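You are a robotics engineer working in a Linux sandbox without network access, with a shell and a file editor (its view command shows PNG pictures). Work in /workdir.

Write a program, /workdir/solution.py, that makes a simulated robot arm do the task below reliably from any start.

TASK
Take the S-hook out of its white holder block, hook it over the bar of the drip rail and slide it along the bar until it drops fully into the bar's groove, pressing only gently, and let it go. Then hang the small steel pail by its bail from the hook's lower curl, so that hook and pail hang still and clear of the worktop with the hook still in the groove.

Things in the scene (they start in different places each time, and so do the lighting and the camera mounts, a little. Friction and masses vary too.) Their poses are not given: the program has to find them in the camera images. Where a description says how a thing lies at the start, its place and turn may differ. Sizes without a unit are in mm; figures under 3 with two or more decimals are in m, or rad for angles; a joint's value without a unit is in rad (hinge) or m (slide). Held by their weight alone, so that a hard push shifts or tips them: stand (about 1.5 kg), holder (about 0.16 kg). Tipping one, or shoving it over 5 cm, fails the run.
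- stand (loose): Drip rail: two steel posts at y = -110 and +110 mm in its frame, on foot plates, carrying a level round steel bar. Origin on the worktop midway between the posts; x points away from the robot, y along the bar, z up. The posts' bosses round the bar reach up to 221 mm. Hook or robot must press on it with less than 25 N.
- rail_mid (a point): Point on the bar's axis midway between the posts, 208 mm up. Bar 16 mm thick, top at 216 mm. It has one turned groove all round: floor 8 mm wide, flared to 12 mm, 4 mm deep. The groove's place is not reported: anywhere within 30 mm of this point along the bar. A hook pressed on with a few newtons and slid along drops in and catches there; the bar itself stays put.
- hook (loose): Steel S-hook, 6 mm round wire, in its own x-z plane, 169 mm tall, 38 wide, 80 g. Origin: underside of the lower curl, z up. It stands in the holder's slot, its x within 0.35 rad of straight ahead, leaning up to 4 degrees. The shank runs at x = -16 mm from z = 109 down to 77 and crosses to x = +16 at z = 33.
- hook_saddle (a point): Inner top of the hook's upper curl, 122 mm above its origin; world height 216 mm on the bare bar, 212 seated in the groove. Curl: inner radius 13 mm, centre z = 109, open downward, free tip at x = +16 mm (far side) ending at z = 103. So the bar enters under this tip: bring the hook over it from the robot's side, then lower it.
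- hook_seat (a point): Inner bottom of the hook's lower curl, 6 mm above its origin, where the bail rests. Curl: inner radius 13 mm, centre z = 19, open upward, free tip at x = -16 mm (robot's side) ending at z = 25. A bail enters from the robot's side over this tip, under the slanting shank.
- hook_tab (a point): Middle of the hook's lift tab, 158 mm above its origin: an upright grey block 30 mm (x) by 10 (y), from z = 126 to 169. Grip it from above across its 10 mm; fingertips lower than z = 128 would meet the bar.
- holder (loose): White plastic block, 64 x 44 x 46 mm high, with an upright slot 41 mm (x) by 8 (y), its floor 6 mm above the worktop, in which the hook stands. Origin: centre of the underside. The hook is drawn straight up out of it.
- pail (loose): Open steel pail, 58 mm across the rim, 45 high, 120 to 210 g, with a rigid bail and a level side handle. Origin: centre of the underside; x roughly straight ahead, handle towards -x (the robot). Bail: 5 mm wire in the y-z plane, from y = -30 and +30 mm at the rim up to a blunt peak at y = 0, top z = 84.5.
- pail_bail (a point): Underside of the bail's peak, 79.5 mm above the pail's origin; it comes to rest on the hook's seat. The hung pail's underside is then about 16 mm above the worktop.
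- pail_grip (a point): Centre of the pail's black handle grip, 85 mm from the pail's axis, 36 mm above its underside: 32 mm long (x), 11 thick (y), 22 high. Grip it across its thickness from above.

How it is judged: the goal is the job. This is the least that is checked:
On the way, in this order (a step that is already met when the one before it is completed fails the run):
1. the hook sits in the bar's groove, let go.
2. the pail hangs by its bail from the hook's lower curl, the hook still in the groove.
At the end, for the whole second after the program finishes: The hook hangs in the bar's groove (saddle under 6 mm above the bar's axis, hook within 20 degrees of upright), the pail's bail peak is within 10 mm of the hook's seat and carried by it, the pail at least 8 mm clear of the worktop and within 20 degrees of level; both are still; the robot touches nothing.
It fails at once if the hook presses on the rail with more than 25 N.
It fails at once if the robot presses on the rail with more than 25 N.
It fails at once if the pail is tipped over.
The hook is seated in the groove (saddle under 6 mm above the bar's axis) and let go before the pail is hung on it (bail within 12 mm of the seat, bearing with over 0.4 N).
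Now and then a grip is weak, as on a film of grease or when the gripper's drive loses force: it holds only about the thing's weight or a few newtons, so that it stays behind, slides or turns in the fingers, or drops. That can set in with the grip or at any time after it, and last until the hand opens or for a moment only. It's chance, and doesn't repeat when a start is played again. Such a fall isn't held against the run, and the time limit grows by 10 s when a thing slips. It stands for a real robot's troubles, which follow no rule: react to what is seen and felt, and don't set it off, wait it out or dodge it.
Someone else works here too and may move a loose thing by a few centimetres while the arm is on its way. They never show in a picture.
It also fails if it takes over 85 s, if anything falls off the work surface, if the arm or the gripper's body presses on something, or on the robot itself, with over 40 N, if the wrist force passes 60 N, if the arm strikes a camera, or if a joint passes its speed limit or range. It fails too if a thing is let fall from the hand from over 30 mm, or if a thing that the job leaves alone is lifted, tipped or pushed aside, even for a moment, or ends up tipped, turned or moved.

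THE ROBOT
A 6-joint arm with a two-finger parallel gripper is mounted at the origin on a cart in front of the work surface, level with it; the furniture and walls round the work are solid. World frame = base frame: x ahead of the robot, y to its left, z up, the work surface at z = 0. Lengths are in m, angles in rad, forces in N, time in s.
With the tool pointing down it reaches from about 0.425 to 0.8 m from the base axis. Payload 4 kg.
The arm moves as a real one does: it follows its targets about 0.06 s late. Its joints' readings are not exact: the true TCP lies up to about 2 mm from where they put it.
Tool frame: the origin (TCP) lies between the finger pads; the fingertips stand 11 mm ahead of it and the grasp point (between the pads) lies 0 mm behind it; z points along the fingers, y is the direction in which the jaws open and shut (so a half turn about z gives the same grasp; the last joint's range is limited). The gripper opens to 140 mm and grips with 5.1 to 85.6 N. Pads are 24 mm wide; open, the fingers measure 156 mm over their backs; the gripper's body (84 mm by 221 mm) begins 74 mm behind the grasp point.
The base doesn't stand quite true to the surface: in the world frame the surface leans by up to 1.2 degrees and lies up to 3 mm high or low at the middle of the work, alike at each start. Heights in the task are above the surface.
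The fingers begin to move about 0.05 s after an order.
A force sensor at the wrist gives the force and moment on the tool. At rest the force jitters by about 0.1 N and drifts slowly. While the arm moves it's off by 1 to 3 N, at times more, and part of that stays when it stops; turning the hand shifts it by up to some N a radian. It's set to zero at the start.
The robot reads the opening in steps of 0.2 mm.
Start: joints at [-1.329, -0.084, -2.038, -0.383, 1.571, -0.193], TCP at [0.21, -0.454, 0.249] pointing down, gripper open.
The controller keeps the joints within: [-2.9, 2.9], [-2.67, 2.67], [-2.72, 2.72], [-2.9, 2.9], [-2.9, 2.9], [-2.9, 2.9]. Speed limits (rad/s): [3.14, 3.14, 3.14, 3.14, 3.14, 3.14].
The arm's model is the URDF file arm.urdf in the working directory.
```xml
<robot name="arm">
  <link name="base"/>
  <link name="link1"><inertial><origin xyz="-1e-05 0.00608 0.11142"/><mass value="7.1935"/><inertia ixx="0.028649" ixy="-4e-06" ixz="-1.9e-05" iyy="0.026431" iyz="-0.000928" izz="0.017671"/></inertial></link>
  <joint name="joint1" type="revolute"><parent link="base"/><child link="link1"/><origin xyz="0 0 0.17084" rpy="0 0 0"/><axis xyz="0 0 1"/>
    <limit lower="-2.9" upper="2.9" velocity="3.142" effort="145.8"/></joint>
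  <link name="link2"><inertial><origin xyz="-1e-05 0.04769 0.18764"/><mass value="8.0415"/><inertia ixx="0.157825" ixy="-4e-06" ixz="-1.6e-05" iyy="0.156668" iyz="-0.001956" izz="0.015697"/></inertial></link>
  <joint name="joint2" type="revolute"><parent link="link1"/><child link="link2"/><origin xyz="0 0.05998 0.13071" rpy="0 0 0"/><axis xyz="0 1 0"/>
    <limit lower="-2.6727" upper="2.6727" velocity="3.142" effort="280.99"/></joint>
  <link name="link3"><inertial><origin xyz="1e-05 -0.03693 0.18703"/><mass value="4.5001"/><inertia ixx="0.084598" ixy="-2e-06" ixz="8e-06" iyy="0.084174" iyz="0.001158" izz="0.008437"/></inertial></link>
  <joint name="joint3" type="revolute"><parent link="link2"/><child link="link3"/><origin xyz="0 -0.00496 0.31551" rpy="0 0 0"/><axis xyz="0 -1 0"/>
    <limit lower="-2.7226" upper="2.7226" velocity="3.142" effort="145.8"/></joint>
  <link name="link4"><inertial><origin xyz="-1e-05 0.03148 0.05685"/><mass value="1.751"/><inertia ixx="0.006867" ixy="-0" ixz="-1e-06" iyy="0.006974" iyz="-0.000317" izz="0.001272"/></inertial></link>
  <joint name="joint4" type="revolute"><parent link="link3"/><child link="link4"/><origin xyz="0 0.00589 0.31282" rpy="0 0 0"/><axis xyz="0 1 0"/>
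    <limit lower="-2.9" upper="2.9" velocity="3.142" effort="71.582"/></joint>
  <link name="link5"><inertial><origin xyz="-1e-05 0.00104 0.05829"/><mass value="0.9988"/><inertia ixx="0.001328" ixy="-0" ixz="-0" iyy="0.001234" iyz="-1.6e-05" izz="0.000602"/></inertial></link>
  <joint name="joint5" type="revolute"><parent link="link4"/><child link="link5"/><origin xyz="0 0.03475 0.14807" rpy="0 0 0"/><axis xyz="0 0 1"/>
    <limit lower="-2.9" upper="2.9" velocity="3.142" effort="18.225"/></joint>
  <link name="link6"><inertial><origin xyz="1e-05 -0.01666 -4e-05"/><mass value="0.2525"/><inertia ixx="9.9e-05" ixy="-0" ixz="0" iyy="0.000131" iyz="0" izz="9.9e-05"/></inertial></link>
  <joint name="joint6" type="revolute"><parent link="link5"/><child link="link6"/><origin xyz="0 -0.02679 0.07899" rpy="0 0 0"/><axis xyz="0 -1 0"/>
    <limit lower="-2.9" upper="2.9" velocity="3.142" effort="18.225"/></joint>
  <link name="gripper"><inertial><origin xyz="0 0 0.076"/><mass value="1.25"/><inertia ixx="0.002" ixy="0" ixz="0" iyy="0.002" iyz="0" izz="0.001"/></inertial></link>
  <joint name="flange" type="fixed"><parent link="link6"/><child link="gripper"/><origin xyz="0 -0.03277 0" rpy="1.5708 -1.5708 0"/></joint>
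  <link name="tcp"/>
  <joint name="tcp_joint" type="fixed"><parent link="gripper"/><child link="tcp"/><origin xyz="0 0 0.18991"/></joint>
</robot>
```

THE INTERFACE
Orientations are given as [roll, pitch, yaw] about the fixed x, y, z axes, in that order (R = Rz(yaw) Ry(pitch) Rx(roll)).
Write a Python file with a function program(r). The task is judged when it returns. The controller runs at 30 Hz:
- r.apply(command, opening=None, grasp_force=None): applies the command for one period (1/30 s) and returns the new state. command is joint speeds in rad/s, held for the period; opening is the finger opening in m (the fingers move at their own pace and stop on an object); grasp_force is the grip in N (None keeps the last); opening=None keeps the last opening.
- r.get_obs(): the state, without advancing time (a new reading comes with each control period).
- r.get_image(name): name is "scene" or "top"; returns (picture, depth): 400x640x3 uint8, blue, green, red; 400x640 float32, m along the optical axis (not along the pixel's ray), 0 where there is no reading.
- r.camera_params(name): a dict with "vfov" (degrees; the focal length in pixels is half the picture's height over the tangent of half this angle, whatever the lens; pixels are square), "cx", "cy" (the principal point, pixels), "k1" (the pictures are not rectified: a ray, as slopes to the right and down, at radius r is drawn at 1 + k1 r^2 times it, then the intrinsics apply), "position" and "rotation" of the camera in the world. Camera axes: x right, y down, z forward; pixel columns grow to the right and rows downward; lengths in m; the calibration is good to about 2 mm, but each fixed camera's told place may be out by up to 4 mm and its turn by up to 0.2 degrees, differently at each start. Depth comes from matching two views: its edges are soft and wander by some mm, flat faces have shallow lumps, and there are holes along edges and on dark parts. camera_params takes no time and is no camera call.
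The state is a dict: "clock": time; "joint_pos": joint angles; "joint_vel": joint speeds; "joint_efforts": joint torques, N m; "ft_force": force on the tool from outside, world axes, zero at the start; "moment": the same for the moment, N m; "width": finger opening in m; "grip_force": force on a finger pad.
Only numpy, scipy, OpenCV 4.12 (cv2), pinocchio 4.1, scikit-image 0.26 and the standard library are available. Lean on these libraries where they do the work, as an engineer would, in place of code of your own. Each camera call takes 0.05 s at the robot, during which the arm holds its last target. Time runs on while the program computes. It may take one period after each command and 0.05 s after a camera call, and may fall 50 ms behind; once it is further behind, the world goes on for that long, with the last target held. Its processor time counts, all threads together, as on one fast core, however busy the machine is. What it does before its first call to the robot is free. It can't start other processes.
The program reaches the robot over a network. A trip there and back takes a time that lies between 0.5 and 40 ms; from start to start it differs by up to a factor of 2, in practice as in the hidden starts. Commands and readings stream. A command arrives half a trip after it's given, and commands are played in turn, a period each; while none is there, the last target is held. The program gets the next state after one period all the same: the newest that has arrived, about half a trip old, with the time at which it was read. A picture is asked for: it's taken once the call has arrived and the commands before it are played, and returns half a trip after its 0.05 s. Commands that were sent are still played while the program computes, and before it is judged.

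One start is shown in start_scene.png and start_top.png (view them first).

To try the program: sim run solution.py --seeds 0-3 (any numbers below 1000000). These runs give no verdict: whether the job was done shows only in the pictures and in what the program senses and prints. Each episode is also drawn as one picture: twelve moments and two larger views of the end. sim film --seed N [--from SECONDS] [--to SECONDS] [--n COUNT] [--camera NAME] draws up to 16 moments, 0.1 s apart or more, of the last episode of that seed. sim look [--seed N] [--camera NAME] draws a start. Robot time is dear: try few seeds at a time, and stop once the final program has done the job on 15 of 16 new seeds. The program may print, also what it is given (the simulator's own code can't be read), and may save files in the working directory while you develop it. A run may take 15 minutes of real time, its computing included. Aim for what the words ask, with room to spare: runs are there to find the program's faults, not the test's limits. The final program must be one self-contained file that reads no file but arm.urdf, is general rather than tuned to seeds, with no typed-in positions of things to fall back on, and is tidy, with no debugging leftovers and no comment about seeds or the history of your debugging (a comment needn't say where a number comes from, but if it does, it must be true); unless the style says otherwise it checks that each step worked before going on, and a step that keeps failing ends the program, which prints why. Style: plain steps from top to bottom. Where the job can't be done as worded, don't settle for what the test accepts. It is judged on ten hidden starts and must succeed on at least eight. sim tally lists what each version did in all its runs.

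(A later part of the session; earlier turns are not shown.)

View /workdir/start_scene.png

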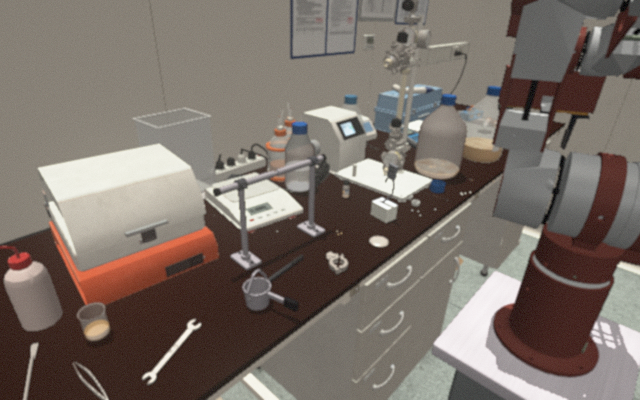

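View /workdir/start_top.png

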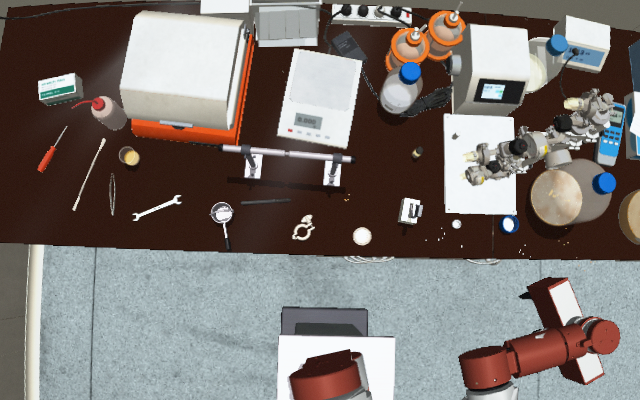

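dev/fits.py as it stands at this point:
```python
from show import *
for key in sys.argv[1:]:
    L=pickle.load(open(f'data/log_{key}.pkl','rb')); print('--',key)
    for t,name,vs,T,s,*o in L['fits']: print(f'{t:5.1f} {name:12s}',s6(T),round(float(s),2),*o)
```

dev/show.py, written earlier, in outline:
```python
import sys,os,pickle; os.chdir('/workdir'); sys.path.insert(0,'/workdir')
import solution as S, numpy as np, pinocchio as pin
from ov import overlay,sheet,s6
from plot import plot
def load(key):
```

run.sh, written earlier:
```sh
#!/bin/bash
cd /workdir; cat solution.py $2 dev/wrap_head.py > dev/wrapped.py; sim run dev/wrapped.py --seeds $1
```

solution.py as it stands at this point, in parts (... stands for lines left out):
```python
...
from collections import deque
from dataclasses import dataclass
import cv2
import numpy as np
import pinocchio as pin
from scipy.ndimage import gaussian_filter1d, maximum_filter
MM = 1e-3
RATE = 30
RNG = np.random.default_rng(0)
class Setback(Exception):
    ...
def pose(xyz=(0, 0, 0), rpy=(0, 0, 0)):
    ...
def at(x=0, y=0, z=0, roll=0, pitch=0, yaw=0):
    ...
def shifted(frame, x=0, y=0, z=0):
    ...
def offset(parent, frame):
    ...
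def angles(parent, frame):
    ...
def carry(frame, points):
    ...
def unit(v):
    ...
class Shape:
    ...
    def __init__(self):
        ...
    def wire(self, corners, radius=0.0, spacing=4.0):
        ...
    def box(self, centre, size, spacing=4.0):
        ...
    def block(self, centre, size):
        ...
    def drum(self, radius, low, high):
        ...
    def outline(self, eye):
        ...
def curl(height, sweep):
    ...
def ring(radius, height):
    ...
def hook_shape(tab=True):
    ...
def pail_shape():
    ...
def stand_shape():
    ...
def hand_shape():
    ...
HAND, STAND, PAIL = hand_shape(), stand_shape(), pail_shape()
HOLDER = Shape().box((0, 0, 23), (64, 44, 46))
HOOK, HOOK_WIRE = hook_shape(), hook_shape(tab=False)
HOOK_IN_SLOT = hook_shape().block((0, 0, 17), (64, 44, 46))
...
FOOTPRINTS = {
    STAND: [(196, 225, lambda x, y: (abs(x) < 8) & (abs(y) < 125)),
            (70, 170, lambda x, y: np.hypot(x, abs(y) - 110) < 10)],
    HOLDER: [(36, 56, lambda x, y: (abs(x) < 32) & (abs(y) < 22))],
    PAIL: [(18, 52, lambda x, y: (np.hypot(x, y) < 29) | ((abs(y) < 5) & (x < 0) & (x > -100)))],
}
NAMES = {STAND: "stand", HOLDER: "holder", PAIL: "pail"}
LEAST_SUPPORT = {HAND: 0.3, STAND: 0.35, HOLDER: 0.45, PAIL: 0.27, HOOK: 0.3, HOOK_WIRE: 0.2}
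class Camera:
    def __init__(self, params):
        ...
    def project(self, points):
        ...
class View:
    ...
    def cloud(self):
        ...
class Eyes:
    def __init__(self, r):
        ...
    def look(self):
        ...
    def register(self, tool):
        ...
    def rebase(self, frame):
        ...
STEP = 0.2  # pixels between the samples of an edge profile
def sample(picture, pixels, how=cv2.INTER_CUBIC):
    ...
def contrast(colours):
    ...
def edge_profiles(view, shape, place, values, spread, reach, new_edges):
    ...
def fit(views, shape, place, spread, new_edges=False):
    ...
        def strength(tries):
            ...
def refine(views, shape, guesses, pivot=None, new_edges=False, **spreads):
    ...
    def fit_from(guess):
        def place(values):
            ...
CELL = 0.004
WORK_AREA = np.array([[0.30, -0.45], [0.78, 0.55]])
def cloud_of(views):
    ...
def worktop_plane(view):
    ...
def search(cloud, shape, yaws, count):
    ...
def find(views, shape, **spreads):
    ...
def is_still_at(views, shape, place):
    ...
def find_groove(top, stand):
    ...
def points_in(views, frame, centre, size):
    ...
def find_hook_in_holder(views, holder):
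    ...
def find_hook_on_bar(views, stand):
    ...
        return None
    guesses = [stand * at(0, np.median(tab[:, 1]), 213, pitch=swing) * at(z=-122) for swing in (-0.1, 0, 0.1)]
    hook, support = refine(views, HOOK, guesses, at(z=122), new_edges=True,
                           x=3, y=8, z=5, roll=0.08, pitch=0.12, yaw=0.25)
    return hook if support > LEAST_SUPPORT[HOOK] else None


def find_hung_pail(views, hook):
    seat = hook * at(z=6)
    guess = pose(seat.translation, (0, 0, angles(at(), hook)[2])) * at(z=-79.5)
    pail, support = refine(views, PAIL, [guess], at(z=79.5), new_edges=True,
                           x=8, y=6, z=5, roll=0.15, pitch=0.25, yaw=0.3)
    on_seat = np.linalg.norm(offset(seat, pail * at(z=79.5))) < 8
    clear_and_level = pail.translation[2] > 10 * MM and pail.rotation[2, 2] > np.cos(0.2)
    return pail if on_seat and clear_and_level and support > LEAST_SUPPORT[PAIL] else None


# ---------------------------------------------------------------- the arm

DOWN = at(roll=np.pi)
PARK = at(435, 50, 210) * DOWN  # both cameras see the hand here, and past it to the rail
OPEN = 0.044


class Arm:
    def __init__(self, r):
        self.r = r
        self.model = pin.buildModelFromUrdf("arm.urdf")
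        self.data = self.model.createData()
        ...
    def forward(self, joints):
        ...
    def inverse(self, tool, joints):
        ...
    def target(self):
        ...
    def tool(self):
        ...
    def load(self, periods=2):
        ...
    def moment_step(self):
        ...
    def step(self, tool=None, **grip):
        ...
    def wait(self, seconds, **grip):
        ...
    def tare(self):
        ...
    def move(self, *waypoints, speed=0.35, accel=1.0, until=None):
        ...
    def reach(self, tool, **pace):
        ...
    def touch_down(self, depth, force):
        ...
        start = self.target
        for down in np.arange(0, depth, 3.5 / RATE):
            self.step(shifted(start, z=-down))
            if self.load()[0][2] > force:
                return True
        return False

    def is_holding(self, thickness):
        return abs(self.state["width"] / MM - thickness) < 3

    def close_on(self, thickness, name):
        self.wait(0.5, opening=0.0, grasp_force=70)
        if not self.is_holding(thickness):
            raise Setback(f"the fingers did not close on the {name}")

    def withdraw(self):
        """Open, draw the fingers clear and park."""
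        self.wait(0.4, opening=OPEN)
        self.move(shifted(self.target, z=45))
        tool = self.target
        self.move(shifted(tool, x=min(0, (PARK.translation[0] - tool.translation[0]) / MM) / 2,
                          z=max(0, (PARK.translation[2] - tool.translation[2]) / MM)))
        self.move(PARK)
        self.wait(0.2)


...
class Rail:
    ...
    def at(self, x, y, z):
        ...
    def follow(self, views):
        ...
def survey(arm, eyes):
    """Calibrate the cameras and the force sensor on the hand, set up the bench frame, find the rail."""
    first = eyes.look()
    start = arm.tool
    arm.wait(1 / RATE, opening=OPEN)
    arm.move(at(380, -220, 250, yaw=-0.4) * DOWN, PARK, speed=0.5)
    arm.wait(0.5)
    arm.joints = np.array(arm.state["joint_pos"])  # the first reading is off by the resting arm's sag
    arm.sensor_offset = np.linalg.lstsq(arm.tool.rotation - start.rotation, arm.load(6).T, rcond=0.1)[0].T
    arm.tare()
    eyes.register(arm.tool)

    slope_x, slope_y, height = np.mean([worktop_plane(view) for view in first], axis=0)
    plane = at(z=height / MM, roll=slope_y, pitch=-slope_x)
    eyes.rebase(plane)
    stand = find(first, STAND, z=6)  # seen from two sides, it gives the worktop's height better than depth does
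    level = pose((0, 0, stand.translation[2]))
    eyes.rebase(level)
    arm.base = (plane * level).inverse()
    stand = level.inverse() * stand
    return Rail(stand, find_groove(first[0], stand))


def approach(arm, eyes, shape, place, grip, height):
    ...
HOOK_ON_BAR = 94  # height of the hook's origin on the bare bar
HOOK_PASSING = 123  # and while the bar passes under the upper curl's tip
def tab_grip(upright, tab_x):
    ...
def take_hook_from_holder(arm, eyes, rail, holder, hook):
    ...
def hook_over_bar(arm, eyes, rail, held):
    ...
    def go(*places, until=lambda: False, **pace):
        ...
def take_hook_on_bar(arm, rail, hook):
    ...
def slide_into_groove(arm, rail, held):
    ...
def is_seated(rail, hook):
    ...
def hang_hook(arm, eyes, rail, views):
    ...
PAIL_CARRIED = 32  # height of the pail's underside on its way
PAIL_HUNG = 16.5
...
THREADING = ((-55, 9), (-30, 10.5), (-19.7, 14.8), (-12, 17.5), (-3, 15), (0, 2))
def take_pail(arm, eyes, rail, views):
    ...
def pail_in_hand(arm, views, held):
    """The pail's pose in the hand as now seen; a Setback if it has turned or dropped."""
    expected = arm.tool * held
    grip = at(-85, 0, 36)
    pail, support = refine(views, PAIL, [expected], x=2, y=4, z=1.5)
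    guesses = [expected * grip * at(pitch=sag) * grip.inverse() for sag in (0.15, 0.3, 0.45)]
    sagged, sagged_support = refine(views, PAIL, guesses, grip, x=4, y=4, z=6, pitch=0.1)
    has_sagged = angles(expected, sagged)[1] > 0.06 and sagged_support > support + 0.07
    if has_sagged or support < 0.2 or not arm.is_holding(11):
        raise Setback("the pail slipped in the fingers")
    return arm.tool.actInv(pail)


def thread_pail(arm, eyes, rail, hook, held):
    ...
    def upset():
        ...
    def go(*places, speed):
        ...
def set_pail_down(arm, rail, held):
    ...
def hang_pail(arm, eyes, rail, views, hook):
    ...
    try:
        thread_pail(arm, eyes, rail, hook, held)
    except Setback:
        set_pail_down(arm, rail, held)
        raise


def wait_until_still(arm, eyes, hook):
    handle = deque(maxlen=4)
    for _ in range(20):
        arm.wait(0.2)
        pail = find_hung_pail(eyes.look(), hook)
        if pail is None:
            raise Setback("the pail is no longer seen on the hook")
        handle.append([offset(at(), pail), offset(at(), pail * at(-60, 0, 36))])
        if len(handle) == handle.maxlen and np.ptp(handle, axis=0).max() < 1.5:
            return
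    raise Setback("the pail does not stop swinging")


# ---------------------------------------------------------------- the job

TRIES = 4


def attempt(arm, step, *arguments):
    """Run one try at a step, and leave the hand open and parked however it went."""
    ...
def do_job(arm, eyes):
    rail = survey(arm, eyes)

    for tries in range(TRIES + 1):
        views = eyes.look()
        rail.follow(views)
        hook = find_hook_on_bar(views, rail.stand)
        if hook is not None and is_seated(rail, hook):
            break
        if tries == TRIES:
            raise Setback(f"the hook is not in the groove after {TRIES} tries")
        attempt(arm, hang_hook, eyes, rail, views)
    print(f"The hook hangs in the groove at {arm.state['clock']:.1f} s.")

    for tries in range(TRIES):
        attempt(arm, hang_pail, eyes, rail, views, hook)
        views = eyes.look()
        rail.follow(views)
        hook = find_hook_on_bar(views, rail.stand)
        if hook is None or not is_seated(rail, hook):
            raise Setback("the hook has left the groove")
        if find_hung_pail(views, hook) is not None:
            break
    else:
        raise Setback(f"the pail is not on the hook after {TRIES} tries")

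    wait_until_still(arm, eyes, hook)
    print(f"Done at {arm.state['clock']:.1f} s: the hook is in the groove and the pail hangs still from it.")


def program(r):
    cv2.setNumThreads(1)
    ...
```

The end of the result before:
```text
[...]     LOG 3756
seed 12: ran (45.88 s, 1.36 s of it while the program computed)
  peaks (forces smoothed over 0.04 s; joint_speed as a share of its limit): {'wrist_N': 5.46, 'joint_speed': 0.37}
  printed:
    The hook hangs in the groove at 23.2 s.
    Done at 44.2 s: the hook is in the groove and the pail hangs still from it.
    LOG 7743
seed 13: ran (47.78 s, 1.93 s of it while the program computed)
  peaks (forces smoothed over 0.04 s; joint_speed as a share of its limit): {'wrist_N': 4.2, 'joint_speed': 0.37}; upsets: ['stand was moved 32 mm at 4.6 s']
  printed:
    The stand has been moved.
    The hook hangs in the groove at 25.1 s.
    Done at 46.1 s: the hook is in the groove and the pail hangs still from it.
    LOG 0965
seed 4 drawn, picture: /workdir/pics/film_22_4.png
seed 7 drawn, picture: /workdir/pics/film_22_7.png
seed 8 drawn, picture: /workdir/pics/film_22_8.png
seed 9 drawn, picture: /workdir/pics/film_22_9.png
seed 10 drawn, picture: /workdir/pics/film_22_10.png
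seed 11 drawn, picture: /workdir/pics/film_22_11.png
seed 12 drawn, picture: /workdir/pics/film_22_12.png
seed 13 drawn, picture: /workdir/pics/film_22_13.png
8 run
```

```bash
cd /workdir/dev; python3 fits.py 5867 | head -12;  python3 fits.py 3756 | tail -22; python3 fits.py 5729 | tail -30;  python3 fits.py 6255 | sed -n 14,30p; python3 show.py 5867 3 4; cp ../pics/a.png ../pics/b.png; python3 show.py 3756 38 52 PAIL; cp ../pics/a.png ../pics/c.png; python3 show.py 6255 22 33 PAIL
```

View /workdir/pics/b.png

View /workdir/pics/c.png

View /workdir/pics/a.png

```text
-- 5867
  3.2 HAND         [438.2  49.4 213.3 179.9  -0.5  -0. ] 1.39
  3.2 HAND         [436.4  49.4 214.2 179.9  -0.5  -0. ] 0.66
  3.2 STAND        [606.9  40.5   2.7   0.    0.   -4.9] 0.85 [0.06]
  3.2 STAND        [606.8  40.7   0.    0.    0.   -5. ] 0.84 []
  3.2 HOLDER       [741.2  -0.5   0.    0.    0.  -12.6] 0.39 [0.32, 0.31, 0.31]
  6.2 STAND        [606.8  40.8   0.    0.    0.   -4.8] 0.85 []
  6.2 HOLDER       [730.9   1.7   0.    0.    0.  -10.2] 0.39 [0.35, 0.3, 0.22]
  8.4 STAND        [606.9  40.6   0.    0.    0.   -4.9] 0.85 []
  8.4 HOLDER       [731.3   1.8   0.    0.    0.  -11.2] 0.38 [0.35, 0.3, 0.16]
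 10.6 STAND        [606.9  40.6   0.    0.    0.   -4.9] 0.86 []
 10.6 HOLDER       [752.3  -2.3   0.    0.    0.   -9.3] 0.38 [0.35, 0.31, 0.22]
 12.3 STAND        [575.3  36.1   0.    0.    0.   -6.3] 0.7 []
 24.1 STAND        [575.4  35.7   0.    0.    0.   -6.4] 0.93 []
 24.1 HOOK         [578.   15.2  91.5  -0.   -2.7  -9.6] 0.75 [0.75, 0.74]
 24.1 PAIL         [504.1 291.    0.    0.   -0.    3.9] 0.69 [0.26, 0.17, 0.11]
 26.7 PAIL         [504.2 290.9   0.    0.   -0.    2.9] 0.62 []
 28.0 PAIL         [503.8 290.8   0.    0.   -0.    3.1] 0.71 []
 30.2 PAIL         [504.2 290.7  32.1   0.    0.    3.9] 0.64 []
 30.2 PAIL         [503.5 291.3  29.8   0.    1.    3.9] 0.64 [0.39, 0.3]
 33.8 PAIL         [517.5  23.3  37.6   0.    0.   -6.3] 0.43 []
 33.8 PAIL         [516.1  22.5  35.9   0.    4.9  -6.3] 0.44 [0.29, 0.26]
 33.8 STAND        [575.4  35.8   0.    0.    0.   -6.4] 0.98 []
 42.6 STAND        [575.4  35.7   0.    0.    0.   -6.4] 0.87 []
 42.6 HOOK         [583.1   9.8  90.4  -1.6  -4.8  -7.4] 0.64 [0.63, 0.61]
 42.6 PAIL         [576.3  14.2  17.2   0.6  -0.7  -8.3] 0.62 []
 42.6 PAIL         [578.2  13.1   0.    0.    0.   -7. ] 0.37 [0.2, 0.14, 0.1]
 44.7 PAIL         [579.3  11.2   0.    0.    0.   -7.1] 0.18 []
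 47.3 STAND        [575.3  35.9   0.    0.    0.   -6.4] 0.9 []
 47.3 HOOK         [583.    9.8  90.8  -1.5  -4.9  -8.2] 0.63 [0.61, 0.61]
 47.3 PAIL         [576.7  14.6  17.1   1.1  -0.9  -7.8] 0.62 []
 47.9 PAIL         [576.6  14.3  17.1   0.7  -0.7  -8.1] 0.6 []
 48.3 PAIL         [576.4  14.2  16.9   0.5  -0.6  -7.9] 0.62 []
 48.8 PAIL         [576.5  14.5  17.5   0.8  -0.9  -8.2] 0.61 []
 25.9 PAIL         [476.9 387.9   0.    0.   -0.    3.9] 0.59 []
 27.2 PAIL         [476.5 387.4   0.    0.   -0.    3.4] 0.65 []
 29.4 PAIL         [476.2 388.   31.6  -0.    0.    3.7] 0.61 []
 29.4 PAIL         [475.8 388.2  30.4  -0.    0.6   3.7] 0.62 [0.42, 0.27]
 33.2 PAIL         [569.9 120.5  34.9   0.    0.   -5.8] 0.33 []
 33.2 PAIL         [568.1 119.   29.8   0.    5.8  -5.8] 0.38 [0.36, 0.2]
 33.2 STAND        [625.5 107.8   0.    0.    0.   -6. ] 1.02 []
 42.4 STAND        [625.7 108.    0.    0.    0.   -5.9] 0.91 []
 42.4 HOOK         [633.2 111.1  89.5  -0.6  -3.2  -8.8] 0.51 [0.51, 0.5]
 42.4 PAIL         [626.6 114.6  17.7   2.3  -0.1  -5.5] 0.65 []
 43.1 PAIL         [626.6 114.5  17.8   2.1  -0.   -5.7] 0.63 []
 43.5 PAIL         [626.5 114.6  18.2   1.8   0.   -5.4] 0.64 []
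 44.0 PAIL         [628.4 114.1  16.8   1.5  -1.7  -5.9] 0.64 []
 44.4 PAIL         [627.6 114.4  17.3   1.8  -1.   -6. ] 0.62 []
 44.9 PAIL         [626.6 115.2  18.1   2.3  -0.1  -5.2] 0.63 []
 45.4 PAIL         [628.1 112.9  16.3   0.6  -1.5  -6.4] 0.61 []
 45.8 PAIL         [628.1 113.7  16.6   1.1  -1.5  -6.2] 0.64 []
 46.3 PAIL         [626.7 114.6  17.8   2.   -0.2  -5.5] 0.64 []
 46.7 PAIL         [628.1 113.5  16.9   0.9  -1.5  -6. ] 0.64 []
 47.2 PAIL         [628.4 114.2  16.8   1.6  -1.7  -6.2] 0.64 []
 47.6 PAIL         [626.2 114.5  17.8   1.8   0.3  -5.8] 0.64 []
 48.1 PAIL         [626.4 114.8  17.9   2.2   0.1  -5.4] 0.63 []
 48.6 PAIL         [628.6 114.4  16.7   1.9  -1.8  -6. ] 0.64 []
 49.0 PAIL         [627.7 113.9  17.    1.1  -1.2  -5.9] 0.61 []
 49.5 PAIL         [626.4 114.5  17.6   2.1   0.1  -5.9] 0.64 []
 49.9 PAIL         [626.4 114.9  18.3   2.3  -0.2  -5.4] 0.65 []
 50.4 PAIL         [628.5 114.1  16.8   1.2  -1.7  -6. ] 0.62 []
 50.9 PAIL         [628.5 114.3  16.8   1.4  -1.7  -5.9] 0.64 []
 51.3 PAIL         [628.2 114.   17.1   1.3  -1.5  -6. ] 0.63 []
 51.8 PAIL         [626.5 114.1  17.6   1.5  -0.2  -5.8] 0.62 []
 23.3 PAIL         [ 537.8 -180.5    0.     0.     0.    -6.9] 0.55 [0.25, 0.14, 0.06]
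 25.9 PAIL         [ 537.3 -180.7    0.     0.     0.    -6.4] 0.4 []
 27.2 PAIL         [ 538.3 -180.2    0.     0.     0.    -6.6] 0.43 []
 29.5 PAIL         [ 538.9 -176.7   32.1    0.1    0.    -6.8] 0.26 []
 29.5 PAIL         [ 533.3 -178.5   24.6    0.1    9.6   -6.8] 0.42 [0.4, 0.33]
 35.0 STAND        [621.6 110.1   0.    0.    0.   -3.6] 0.84 []
 35.0 HOOK         [619.3  98.4  89.4  -0.2   0.3  -2.2] 0.69 [0.68, 0.68]
 35.0 PAIL         [606.7  97.4  14.9  -0.8   4.7  -0.4] 0.03 []
 35.0 PAIL         [ 544.8 -180.6    0.     0.     0.    -6.6] 0.54 [0.23, 0.15, 0.06]
 37.6 PAIL         [ 544.1 -180.8    0.     0.     0.    -5.8] 0.39 []
 39.0 PAIL         [ 544.8 -180.5    0.     0.     0.    -6.5] 0.4 []
 41.2 PAIL         [ 545.1 -179.7   31.9    0.1   -0.    -6.6] 0.42 []
 41.2 PAIL         [ 543.7 -179.8   30.7    0.1    1.8   -6.6] 0.41 [0.37, 0.21]
 45.0 PAIL         [565.3 103.5  35.5  -0.    0.   -3.8] 0.25 []
 45.0 PAIL         [563.8 101.7  31.2  -0.    5.4  -3.8] 0.29 [0.25, 0.13]
 45.0 STAND        [621.7 110.2   0.    0.    0.   -3.6] 0.94 []
 54.1 STAND        [621.5 110.4   0.    0.    0.   -3.6] 0.83 []
```

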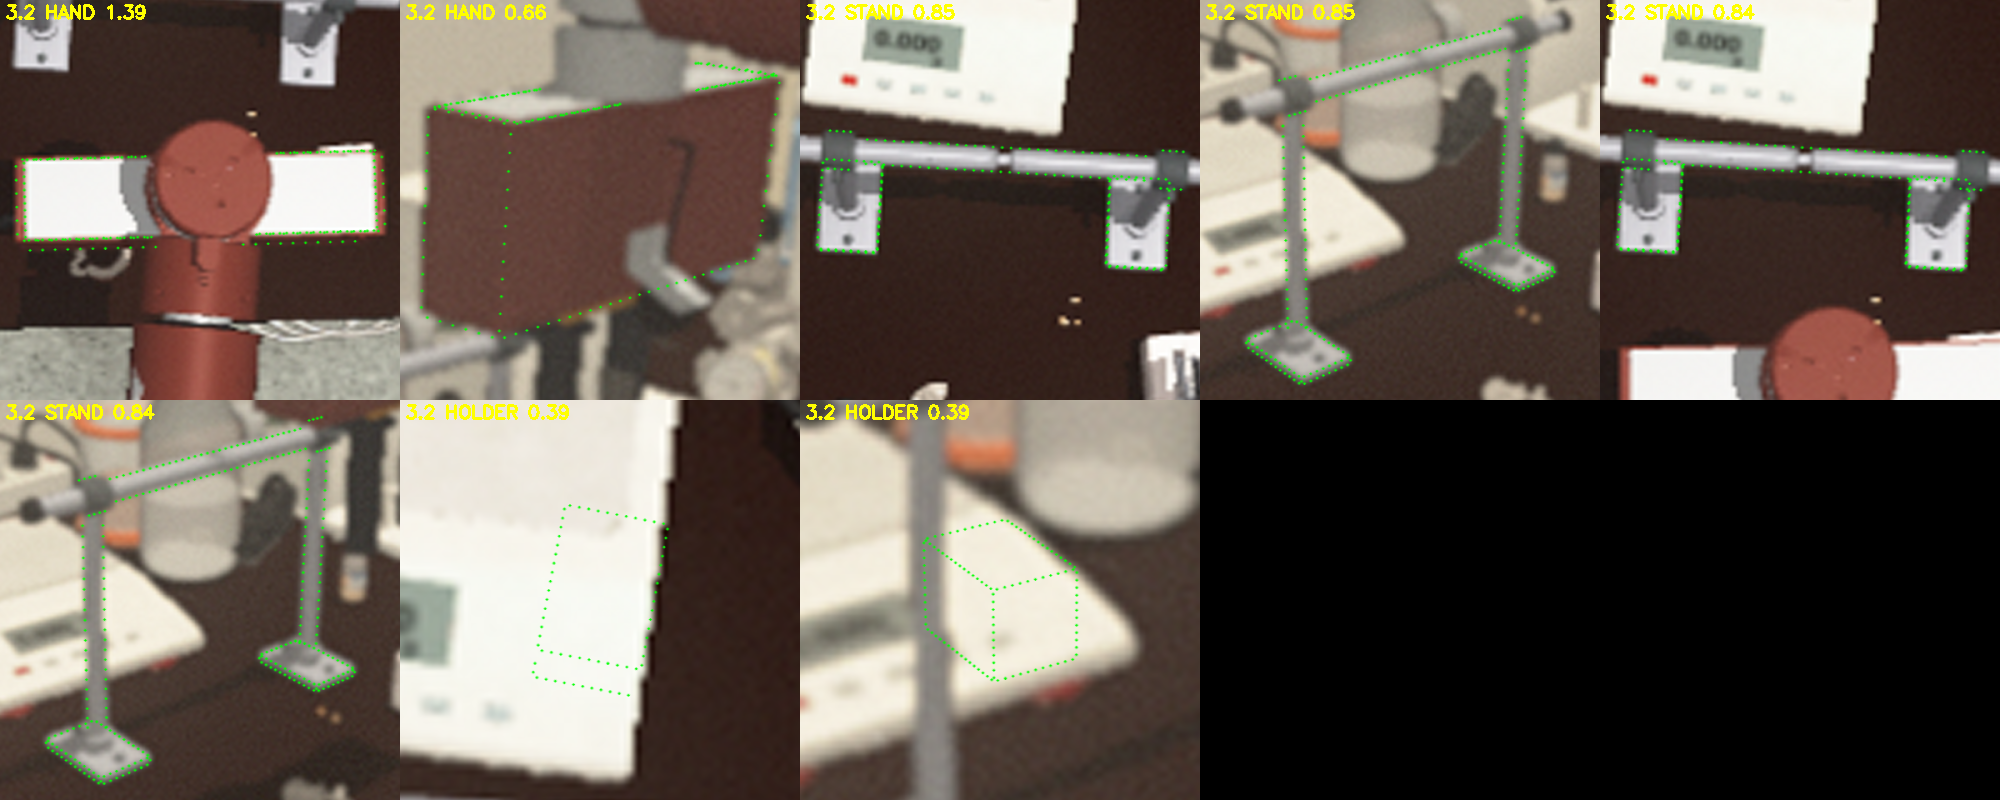

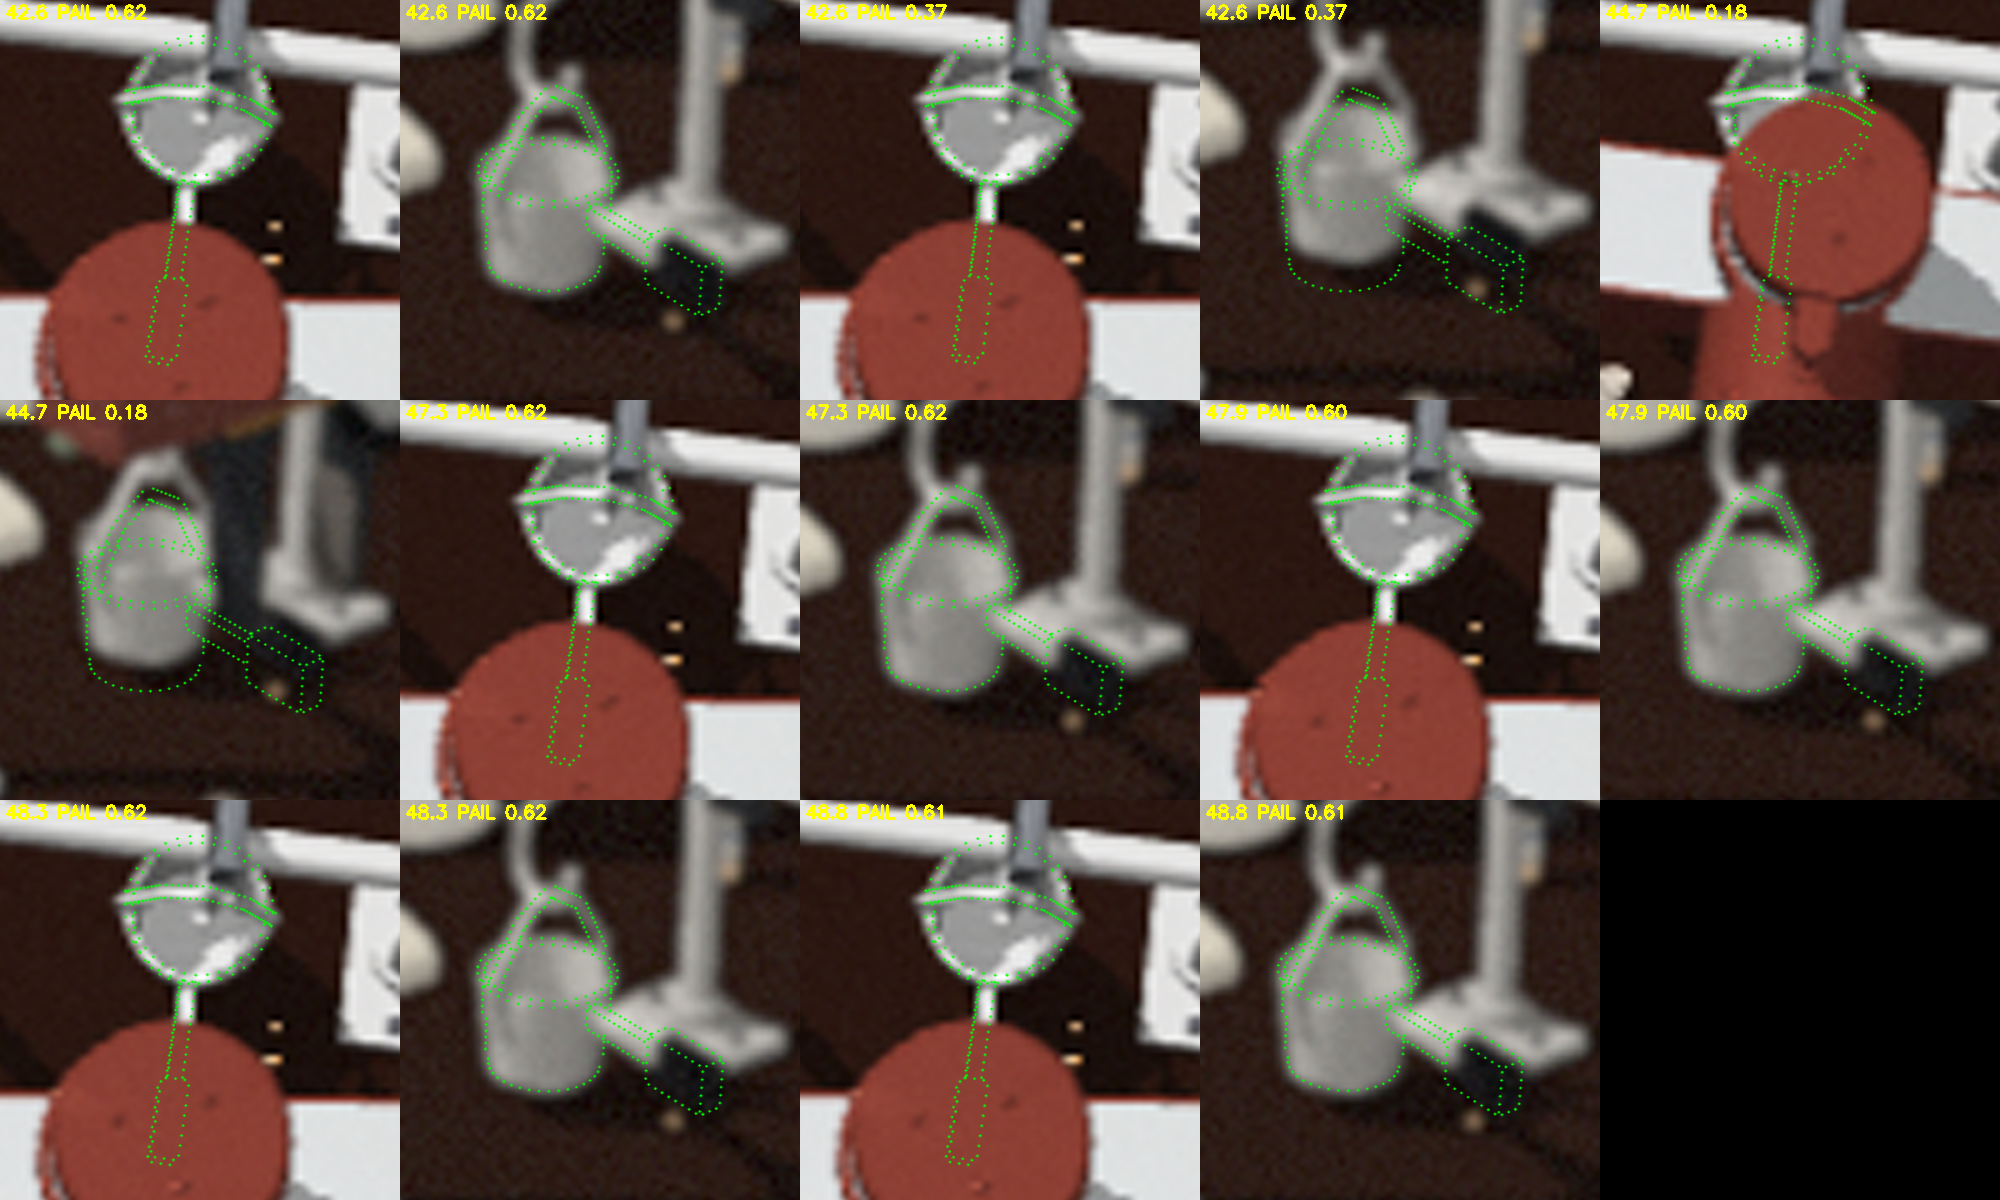

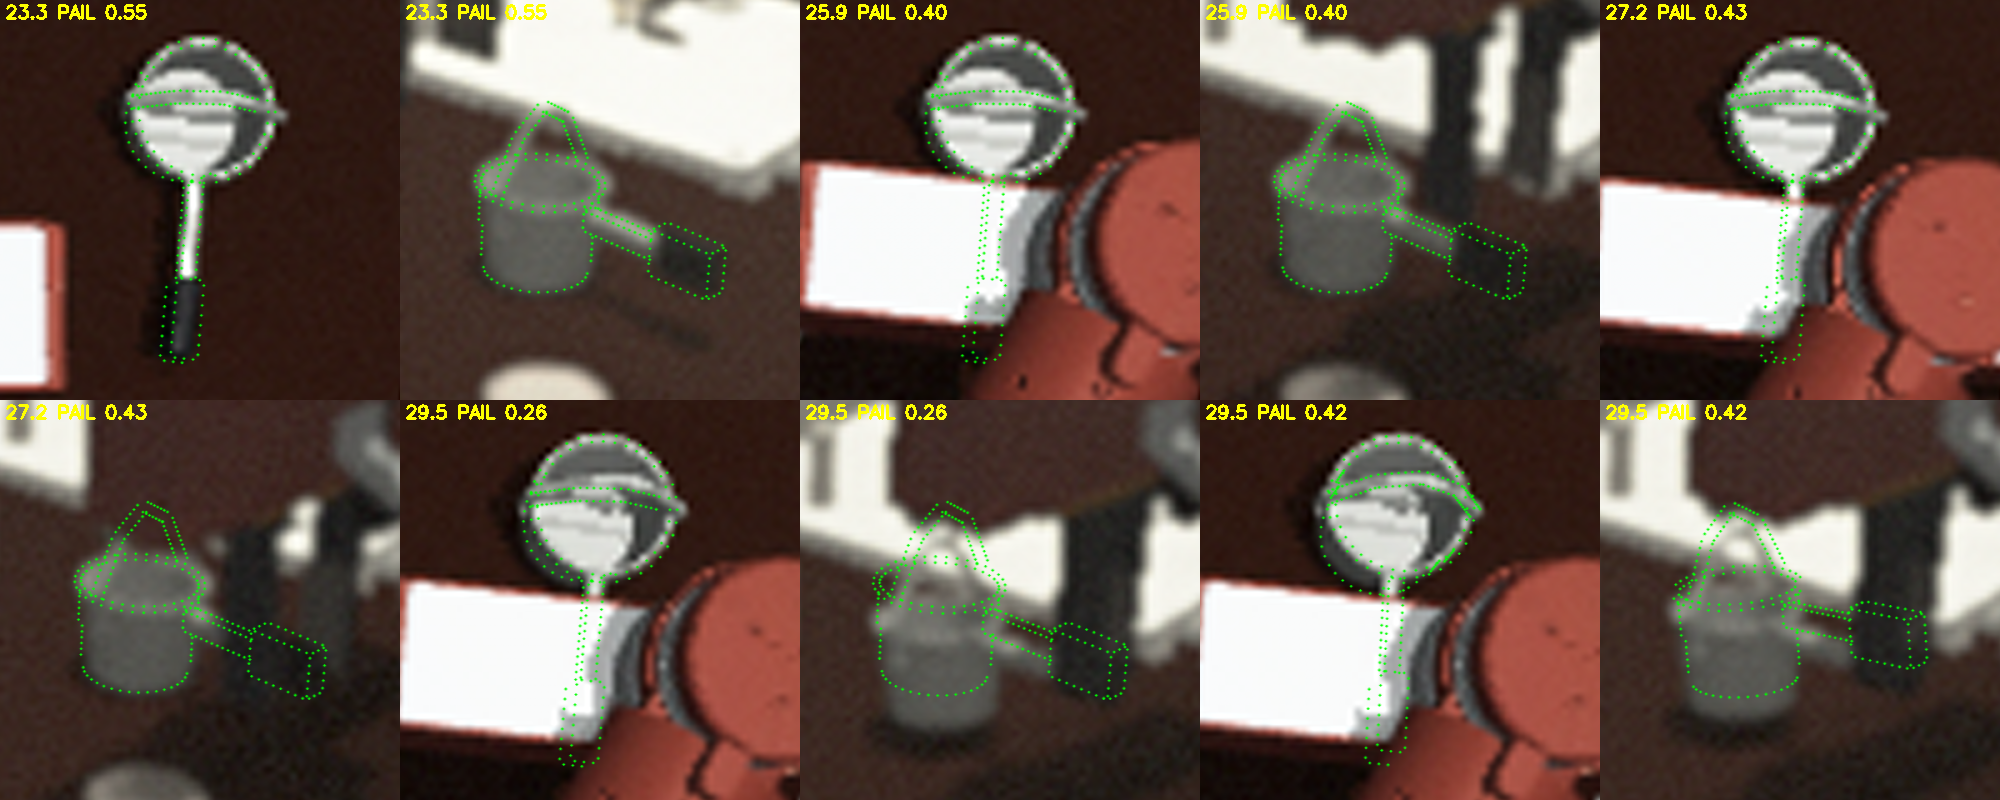

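```bash
cd /workdir/dev; cat > t4.py <<'E'
from show import *
import cv2
for key in sys.argv[1:]:
    L=load(key); F=[f for f in L['fits'] if f[1]=='PAIL' and len(f[2])==2]; T=F[-1][3]; tend=[f for f in L['fits'] if f[1]=='HOOK'][-1][0]
    prev=None; out=[]
    for i,(n,p,d,o,f) in enumerate(L['shots']):
        if n=='top' and o['clock']>=tend-.01:
            v=view(L,i); u=v.camera.project((T*S.at(-15,0,40)).translation[None])[0][0].astype(int); roi=v.picture[u[1]-22:u[1]+22,u[0]-16:u[0]+16].mean(2)
            if prev is not None: df=np.abs(roi-prev); out.append('%.1f/%d'%(df.mean(),(df>25).sum()))
            prev=roi
    print(key,*out)
    g=np.array([(s[0]['clock'],s[0]['grip_force'],s[0]['width']) for s in L['steps']]); k=(g[:,2]<.0115)&(g[:,1]<60); print('   weak',g[k][:,:2].round(1).tolist()[:14])
E
python3 t4.py 5729 6255 1395 5139 3756 7743 0965; python3 show.py 6255 26 36
```

View /workdir/pics/p.png

```text
5729 1.6/1 1.6/1 1.8/3 1.7/3 1.6/1 1.5/1 1.4/0 1.4/0 1.4/0 1.4/0 1.4/0 1.4/0 1.4/0 1.4/0 1.4/0 1.4/0 1.4/0 1.4/0 1.4/0 1.4/0
   weak [[19.9, 0.2]]
6255 1.5/0 1.5/0 1.5/0 1.5/0
   weak [[8.8, 39.3], [8.8, 12.4], [8.9, 6.2], [8.9, 5.3], [20.6, 11.7], [28.0, 22.1], [28.0, 10.5], [28.1, 8.8], [28.1, 8.4], [28.2, 8.3], [28.2, 8.3], [28.2, 8.3], [28.2, 8.3], [28.3, 8.3]]
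1395 1.7/5 1.5/0 1.5/0 1.4/0
   weak [[20.9, 8.4], [40.4, 8.7]]
5139 3.6/29 2.7/16 3.1/29 3.2/28
   weak [[8.5, 0.0], [22.1, 0.0], [29.2, 11.1]]
3756 1.7/1 1.5/0 1.5/0
   weak [[8.2, 0.0], [8.5, 29.5], [8.5, 13.8], [8.6, 11.4], [8.6, 10.9], [8.6, 10.8], [8.6, 10.8], [8.7, 10.8], [8.7, 10.8], [8.8, 10.8], [8.8, 10.8], [21.6, 0.0], [28.5, 10.2]]
7743 1.7/2 1.5/1 1.4/0 1.4/0
   weak [[20.7, 0.0]]
0965 1.5/2 1.3/0 1.3/0 1.3/0
   weak [[7.9, 0.3], [22.5, 0.0], [29.8, 11.1]]
```

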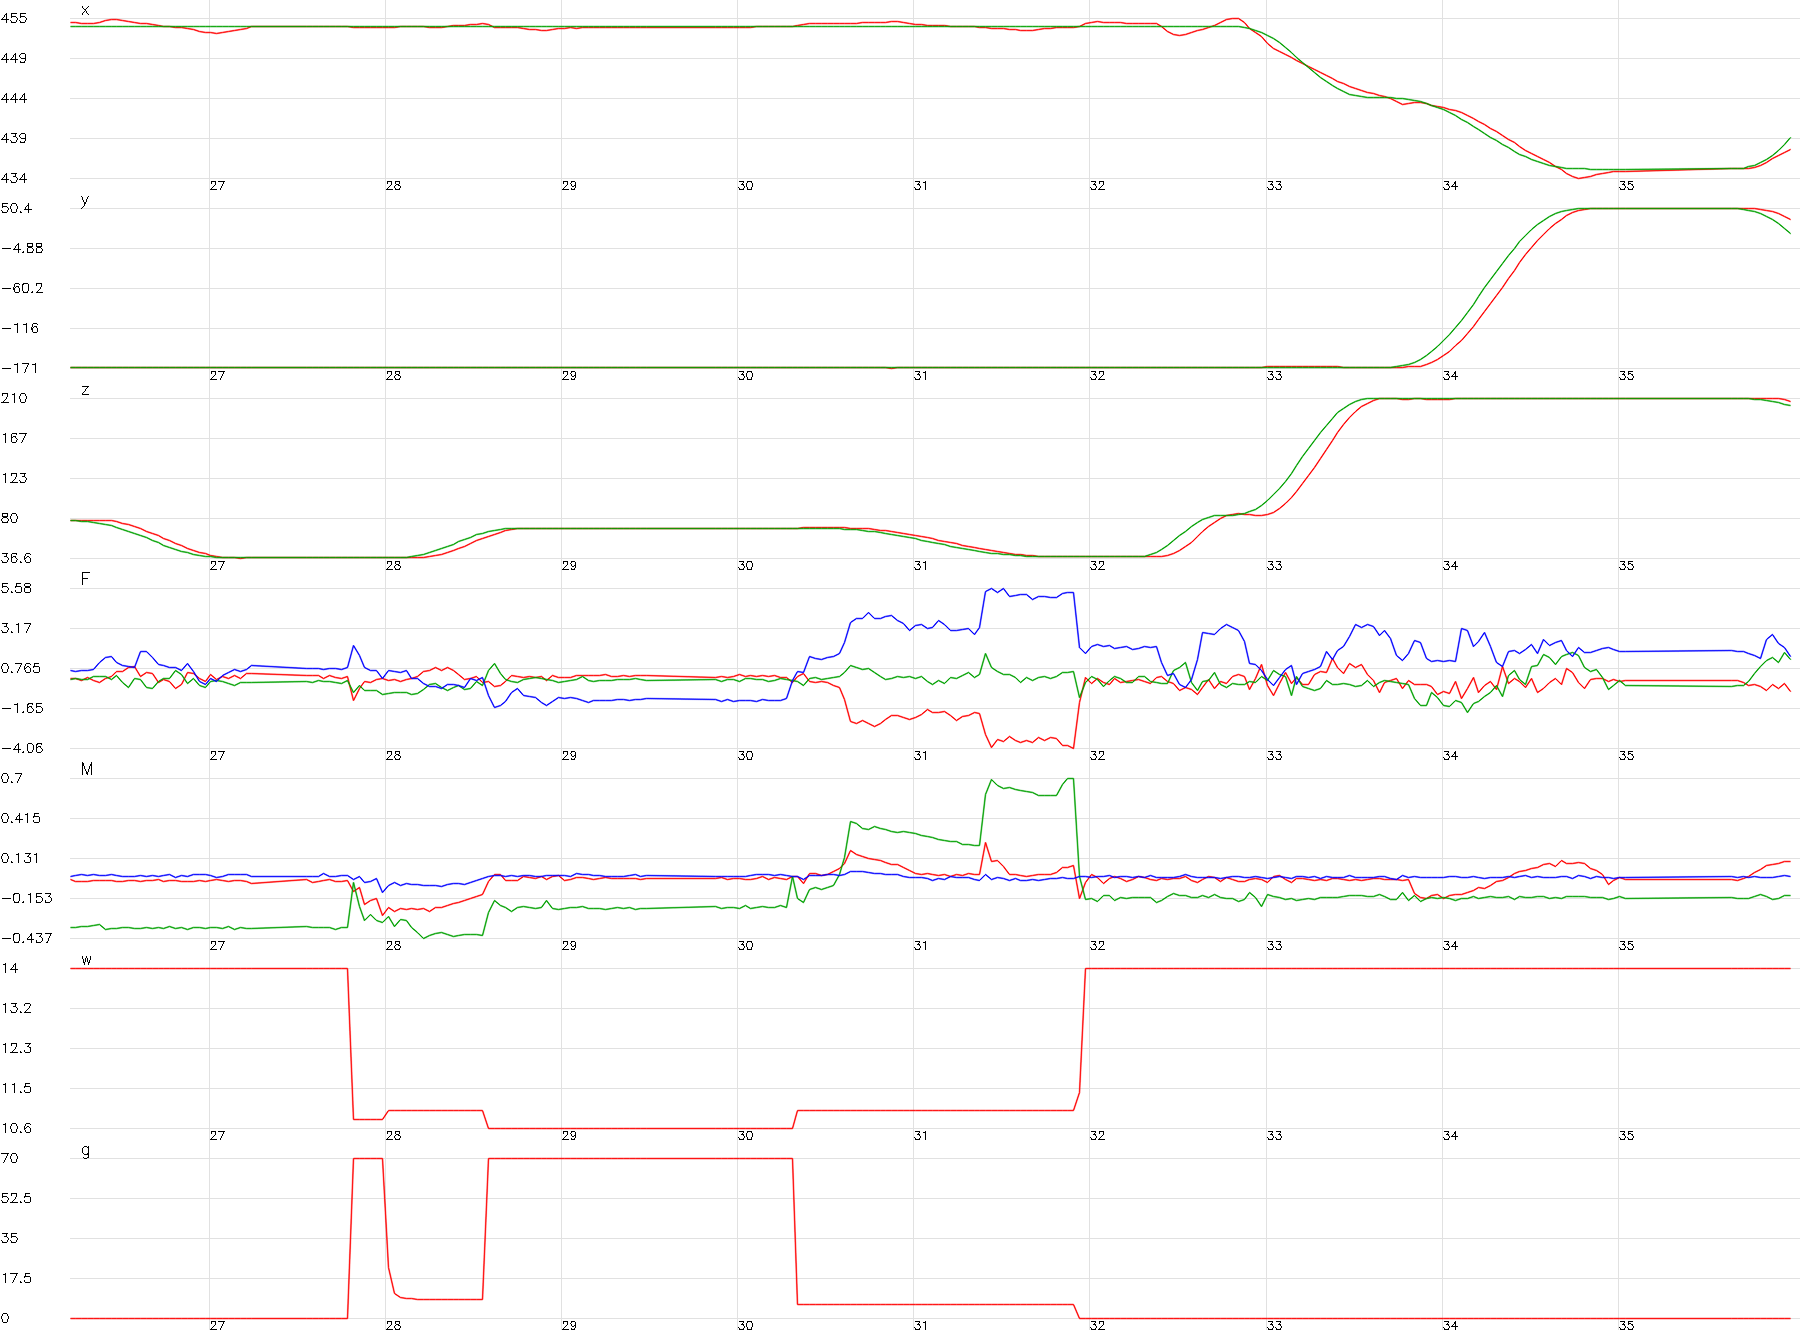

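```bash
cd /workdir; cat > dev/ed.py <<'E'
s=open('/workdir/solution.py').read()
def rep(a,b):
    global s
    assert s.count(a)==1,(s.count(a),a); s=s.replace(a,b)
def between(a,b,new):
    global s
    i=s.index(a); j=s.index(b,i); s=s[:i]+new+s[j:]
def save(): open('/workdir/solution.py','w').write(s)
E
cd dev; python3 - <<'E'
from ed import *
between('def find_hung_pail','# ---------------------------------------------------------------- the arm','''def find_hung_pail(views, stand, hook):
    seat = stand * at(0, offset(stand, hook * at(z=122))[1], 96)
    pail, support = refine(views, PAIL, [seat * at(z=-79.5)], at(z=79.5), new_edges=True,
                           x=8, y=6, z=5, roll=0.15, pitch=0.25, yaw=0.3)
    on_seat = np.linalg.norm(offset(seat, pail * at(z=79.5))) < 9
    clear_and_level = pail.translation[2] > 10 * MM and pail.rotation[2, 2] > np.cos(0.2)
    return pail if on_seat and clear_and_level and support > LEAST_SUPPORT[PAIL] else None


''')
rep('''PARK = at(435, 50, 210) * DOWN  # both cameras see the hand here, and past it to the rail
OPEN = 0.044
''','''SHOW = at(435, 50, 220) * DOWN  # both cameras see the hand well here
PARK = at(350, 50, 270) * DOWN  # here it hides next to nothing from them
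OPEN = 0.044
GRIP_FORCE = 70
''')
rep("* DOWN, PARK, speed=0.5)","* DOWN, SHOW, speed=0.5)")
rep('''    eyes.register(arm.tool)
''','''    eyes.register(arm.tool)
    arm.move(PARK)
    arm.wait(0.1)
''')
between('    def is_holding','    def withdraw','''    def is_holding(self):
        """The tab is 10 mm thick and the handle 11."""
        return 7 < self.state["width"] / MM < 13.5

    def close_on(self, name):
        for _ in range(2):
            self.wait(0.5, opening=0.0, grasp_force=GRIP_FORCE)
            if self.is_holding() and self.state["grip_force"] > GRIP_FORCE / 2:
                return
            print(f"No firm grip on the {name}; opening again.")
            self.wait(0.3, opening=OPEN)
        raise Setback(f"the fingers get no firm grip on the {name}")

''')
import ed,re
ed.s=re.sub(r'is_holding\(1[01]\)','is_holding()',ed.s); ed.s=re.sub(r'close_on\(1[01], ','close_on(',ed.s)
rep("support < 0.2 or","support < 0.13 or")
between('def wait_until_still','# ---------------------------------------------------------------- the job','''def wait_until_still(arm, eyes, pail):
    """Wait until the top camera's picture of the pail and the hook has stopped changing."""
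    column, row = eyes.cameras["top"].project((pail * at(-15, 0, 40)).translation)[0].astype(int)
    patches = deque(maxlen=5)
    for _ in range(30):
        arm.wait(0.2)
        patches.append(eyes.look()[0].picture[row - 26:row + 26, column - 18:column + 18].mean(2))
        if len(patches) == patches.maxlen and (np.ptp(patches, axis=0) > 25).sum() < 8:
            return
    raise Setback("the pail hangs from the hook but has not come to rest")


''')
rep('''        if find_hung_pail(views, hook) is not None:
''','''        pail = find_hung_pail(views, rail.stand, hook)
        if pail is not None:
''')
rep("wait_until_still(arm, eyes, hook)","wait_until_still(arm, eyes, pail)")
save()
E
cd ..; rm data/shots_* data/keep.pkl; dev/run.sh 9,10,14-21
```

```text
seed 9: ran (50.94 s, 1.51 s of it while the program computed)
  peaks (forces smoothed over 0.04 s; joint_speed as a share of its limit): {'wrist_N': 3.32, 'joint_speed': 0.42}
  printed:
    The hook hangs in the groove at 26.1 s.
    Done at 49.3 s: the hook is in the groove and the pail hangs still from it.
    LOG 5139
seed 10: ran (47.28 s, 1.37 s of it while the program computed)
  peaks (forces smoothed over 0.04 s; joint_speed as a share of its limit): {'wrist_N': 5.16, 'joint_speed': 0.49}
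  printed:
    The hook hangs in the groove at 23.1 s.
    Done at 45.6 s: the hook is in the groove and the pail hangs still from it.
    LOG 5867
seed 14: ran (49.08 s, 1.3 s of it while the program computed)
  peaks (forces smoothed over 0.04 s; joint_speed as a share of its limit): {'wrist_N': 4.12, 'joint_speed': 0.41}
  printed:
    The hook hangs in the groove at 24.9 s.
    Done at 47.3 s: the hook is in the groove and the pail hangs still from it.
    LOG 4074
seed 15: ran (46.06 s, 1.34 s of it while the program computed)
  peaks (forces smoothed over 0.04 s; joint_speed as a share of its limit): {'wrist_N': 4.71, 'joint_speed': 0.54}
  printed:
    The hook hangs in the groove at 23.3 s.
    Done at 44.4 s: the hook is in the groove and the pail hangs still from it.
    LOG 7877
seed 16: ran (49.3 s, 1.45 s of it while the program computed)
  peaks (forces smoothed over 0.04 s; joint_speed as a share of its limit): {'wrist_N': 4.9, 'joint_speed': 0.45}; upsets: ['stand was moved 20 mm at 10.9 s']
  printed:
    The stand has been moved.
    The hook hangs in the groove at 25.5 s.
    Done at 47.6 s: the hook is in the groove and the pail hangs still from it.
    LOG 0646
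seed 17: ran (73.48 s, 2.17 s of it while the program computed)
  peaks (forces smoothed over 0.04 s; joint_speed as a share of its limit): {'wrist_N': 5.5, 'joint_speed': 0.47}
  printed:
    The hook hangs in the groove at 24.2 s.
    Setback at 34.4 s: the pail slipped in the fingers.
    Setback at 46.3 s: the pail slipped in the fingers.
    Done at 71.7 s: the hook is in the groove and the pail hangs still from it.
    LOG 2000
seed 18: ran (51.62 s, 1.38 s of it while the program computed)
  peaks (forces smoothed over 0.04 s; joint_speed as a share of its limit): {'wrist_N': 4.39, 'joint_speed': 0.44}; upsets: ['stand was moved 35 mm at 34.4 s']
  printed:
    The hook hangs in the groove at 24.8 s.
    The stand has been moved.
    Setback at 46.8 s: the hook was not felt under the bail.
    Giving up: the hook has left the groove.
    LOG 1285
seed 19: ran (50.17 s, 1.43 s of it while the program computed)
  peaks (forces smoothed over 0.04 s; joint_speed as a share of its limit): {'wrist_N': 4.71, 'joint_speed': 0.4}
  printed:
    The hook hangs in the groove at 25.4 s.
    Done at 48.4 s: the hook is in the groove and the pail hangs still from it.
    LOG 1821
seed 20: ran (48.36 s, 1.35 s of it while the program computed)
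  peaks (forces smoothed over 0.04 s; joint_speed as a share of its limit): {'wrist_N': 4.02, 'joint_speed': 0.47}; upsets: ['stand was moved 26 mm at 2.0 s']
  printed:
    The stand has been moved.
    The hook hangs in the groove at 24.5 s.
    Done at 46.7 s: the hook is in the groove and the pail hangs still from it.
    LOG 1616
seed 21: ran (48.41 s, 1.38 s of it while the program computed)
  peaks (forces smoothed over 0.04 s; joint_speed as a share of its limit): {'wrist_N': 4.94, 'joint_speed': 0.4}
  printed:
    The hook hangs in the groove at 24.2 s.
    No firm grip on the pail's handle; opening again.
    Done at 46.8 s: the hook is in the groove and the pail hangs still from it.
    LOG 7560
seed 9 drawn, picture: /workdir/pics/film_32_9.png
seed 10 drawn, picture: /workdir/pics/film_32_10.png
seed 14 drawn, picture: /workdir/pics/film_32_14.png
seed 15 drawn, picture: /workdir/pics/film_32_15.png
seed 16 drawn, picture: /workdir/pics/film_32_16.png
seed 17 drawn, picture: /workdir/pics/film_32_17.png
seed 18 drawn, picture: /workdir/pics/film_32_18.png
seed 19 drawn, picture: /workdir/pics/film_32_19.png
seed 20 drawn, picture: /workdir/pics/film_32_20.png
seed 21 drawn, picture: /workdir/pics/film_32_21.png
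10 run
```

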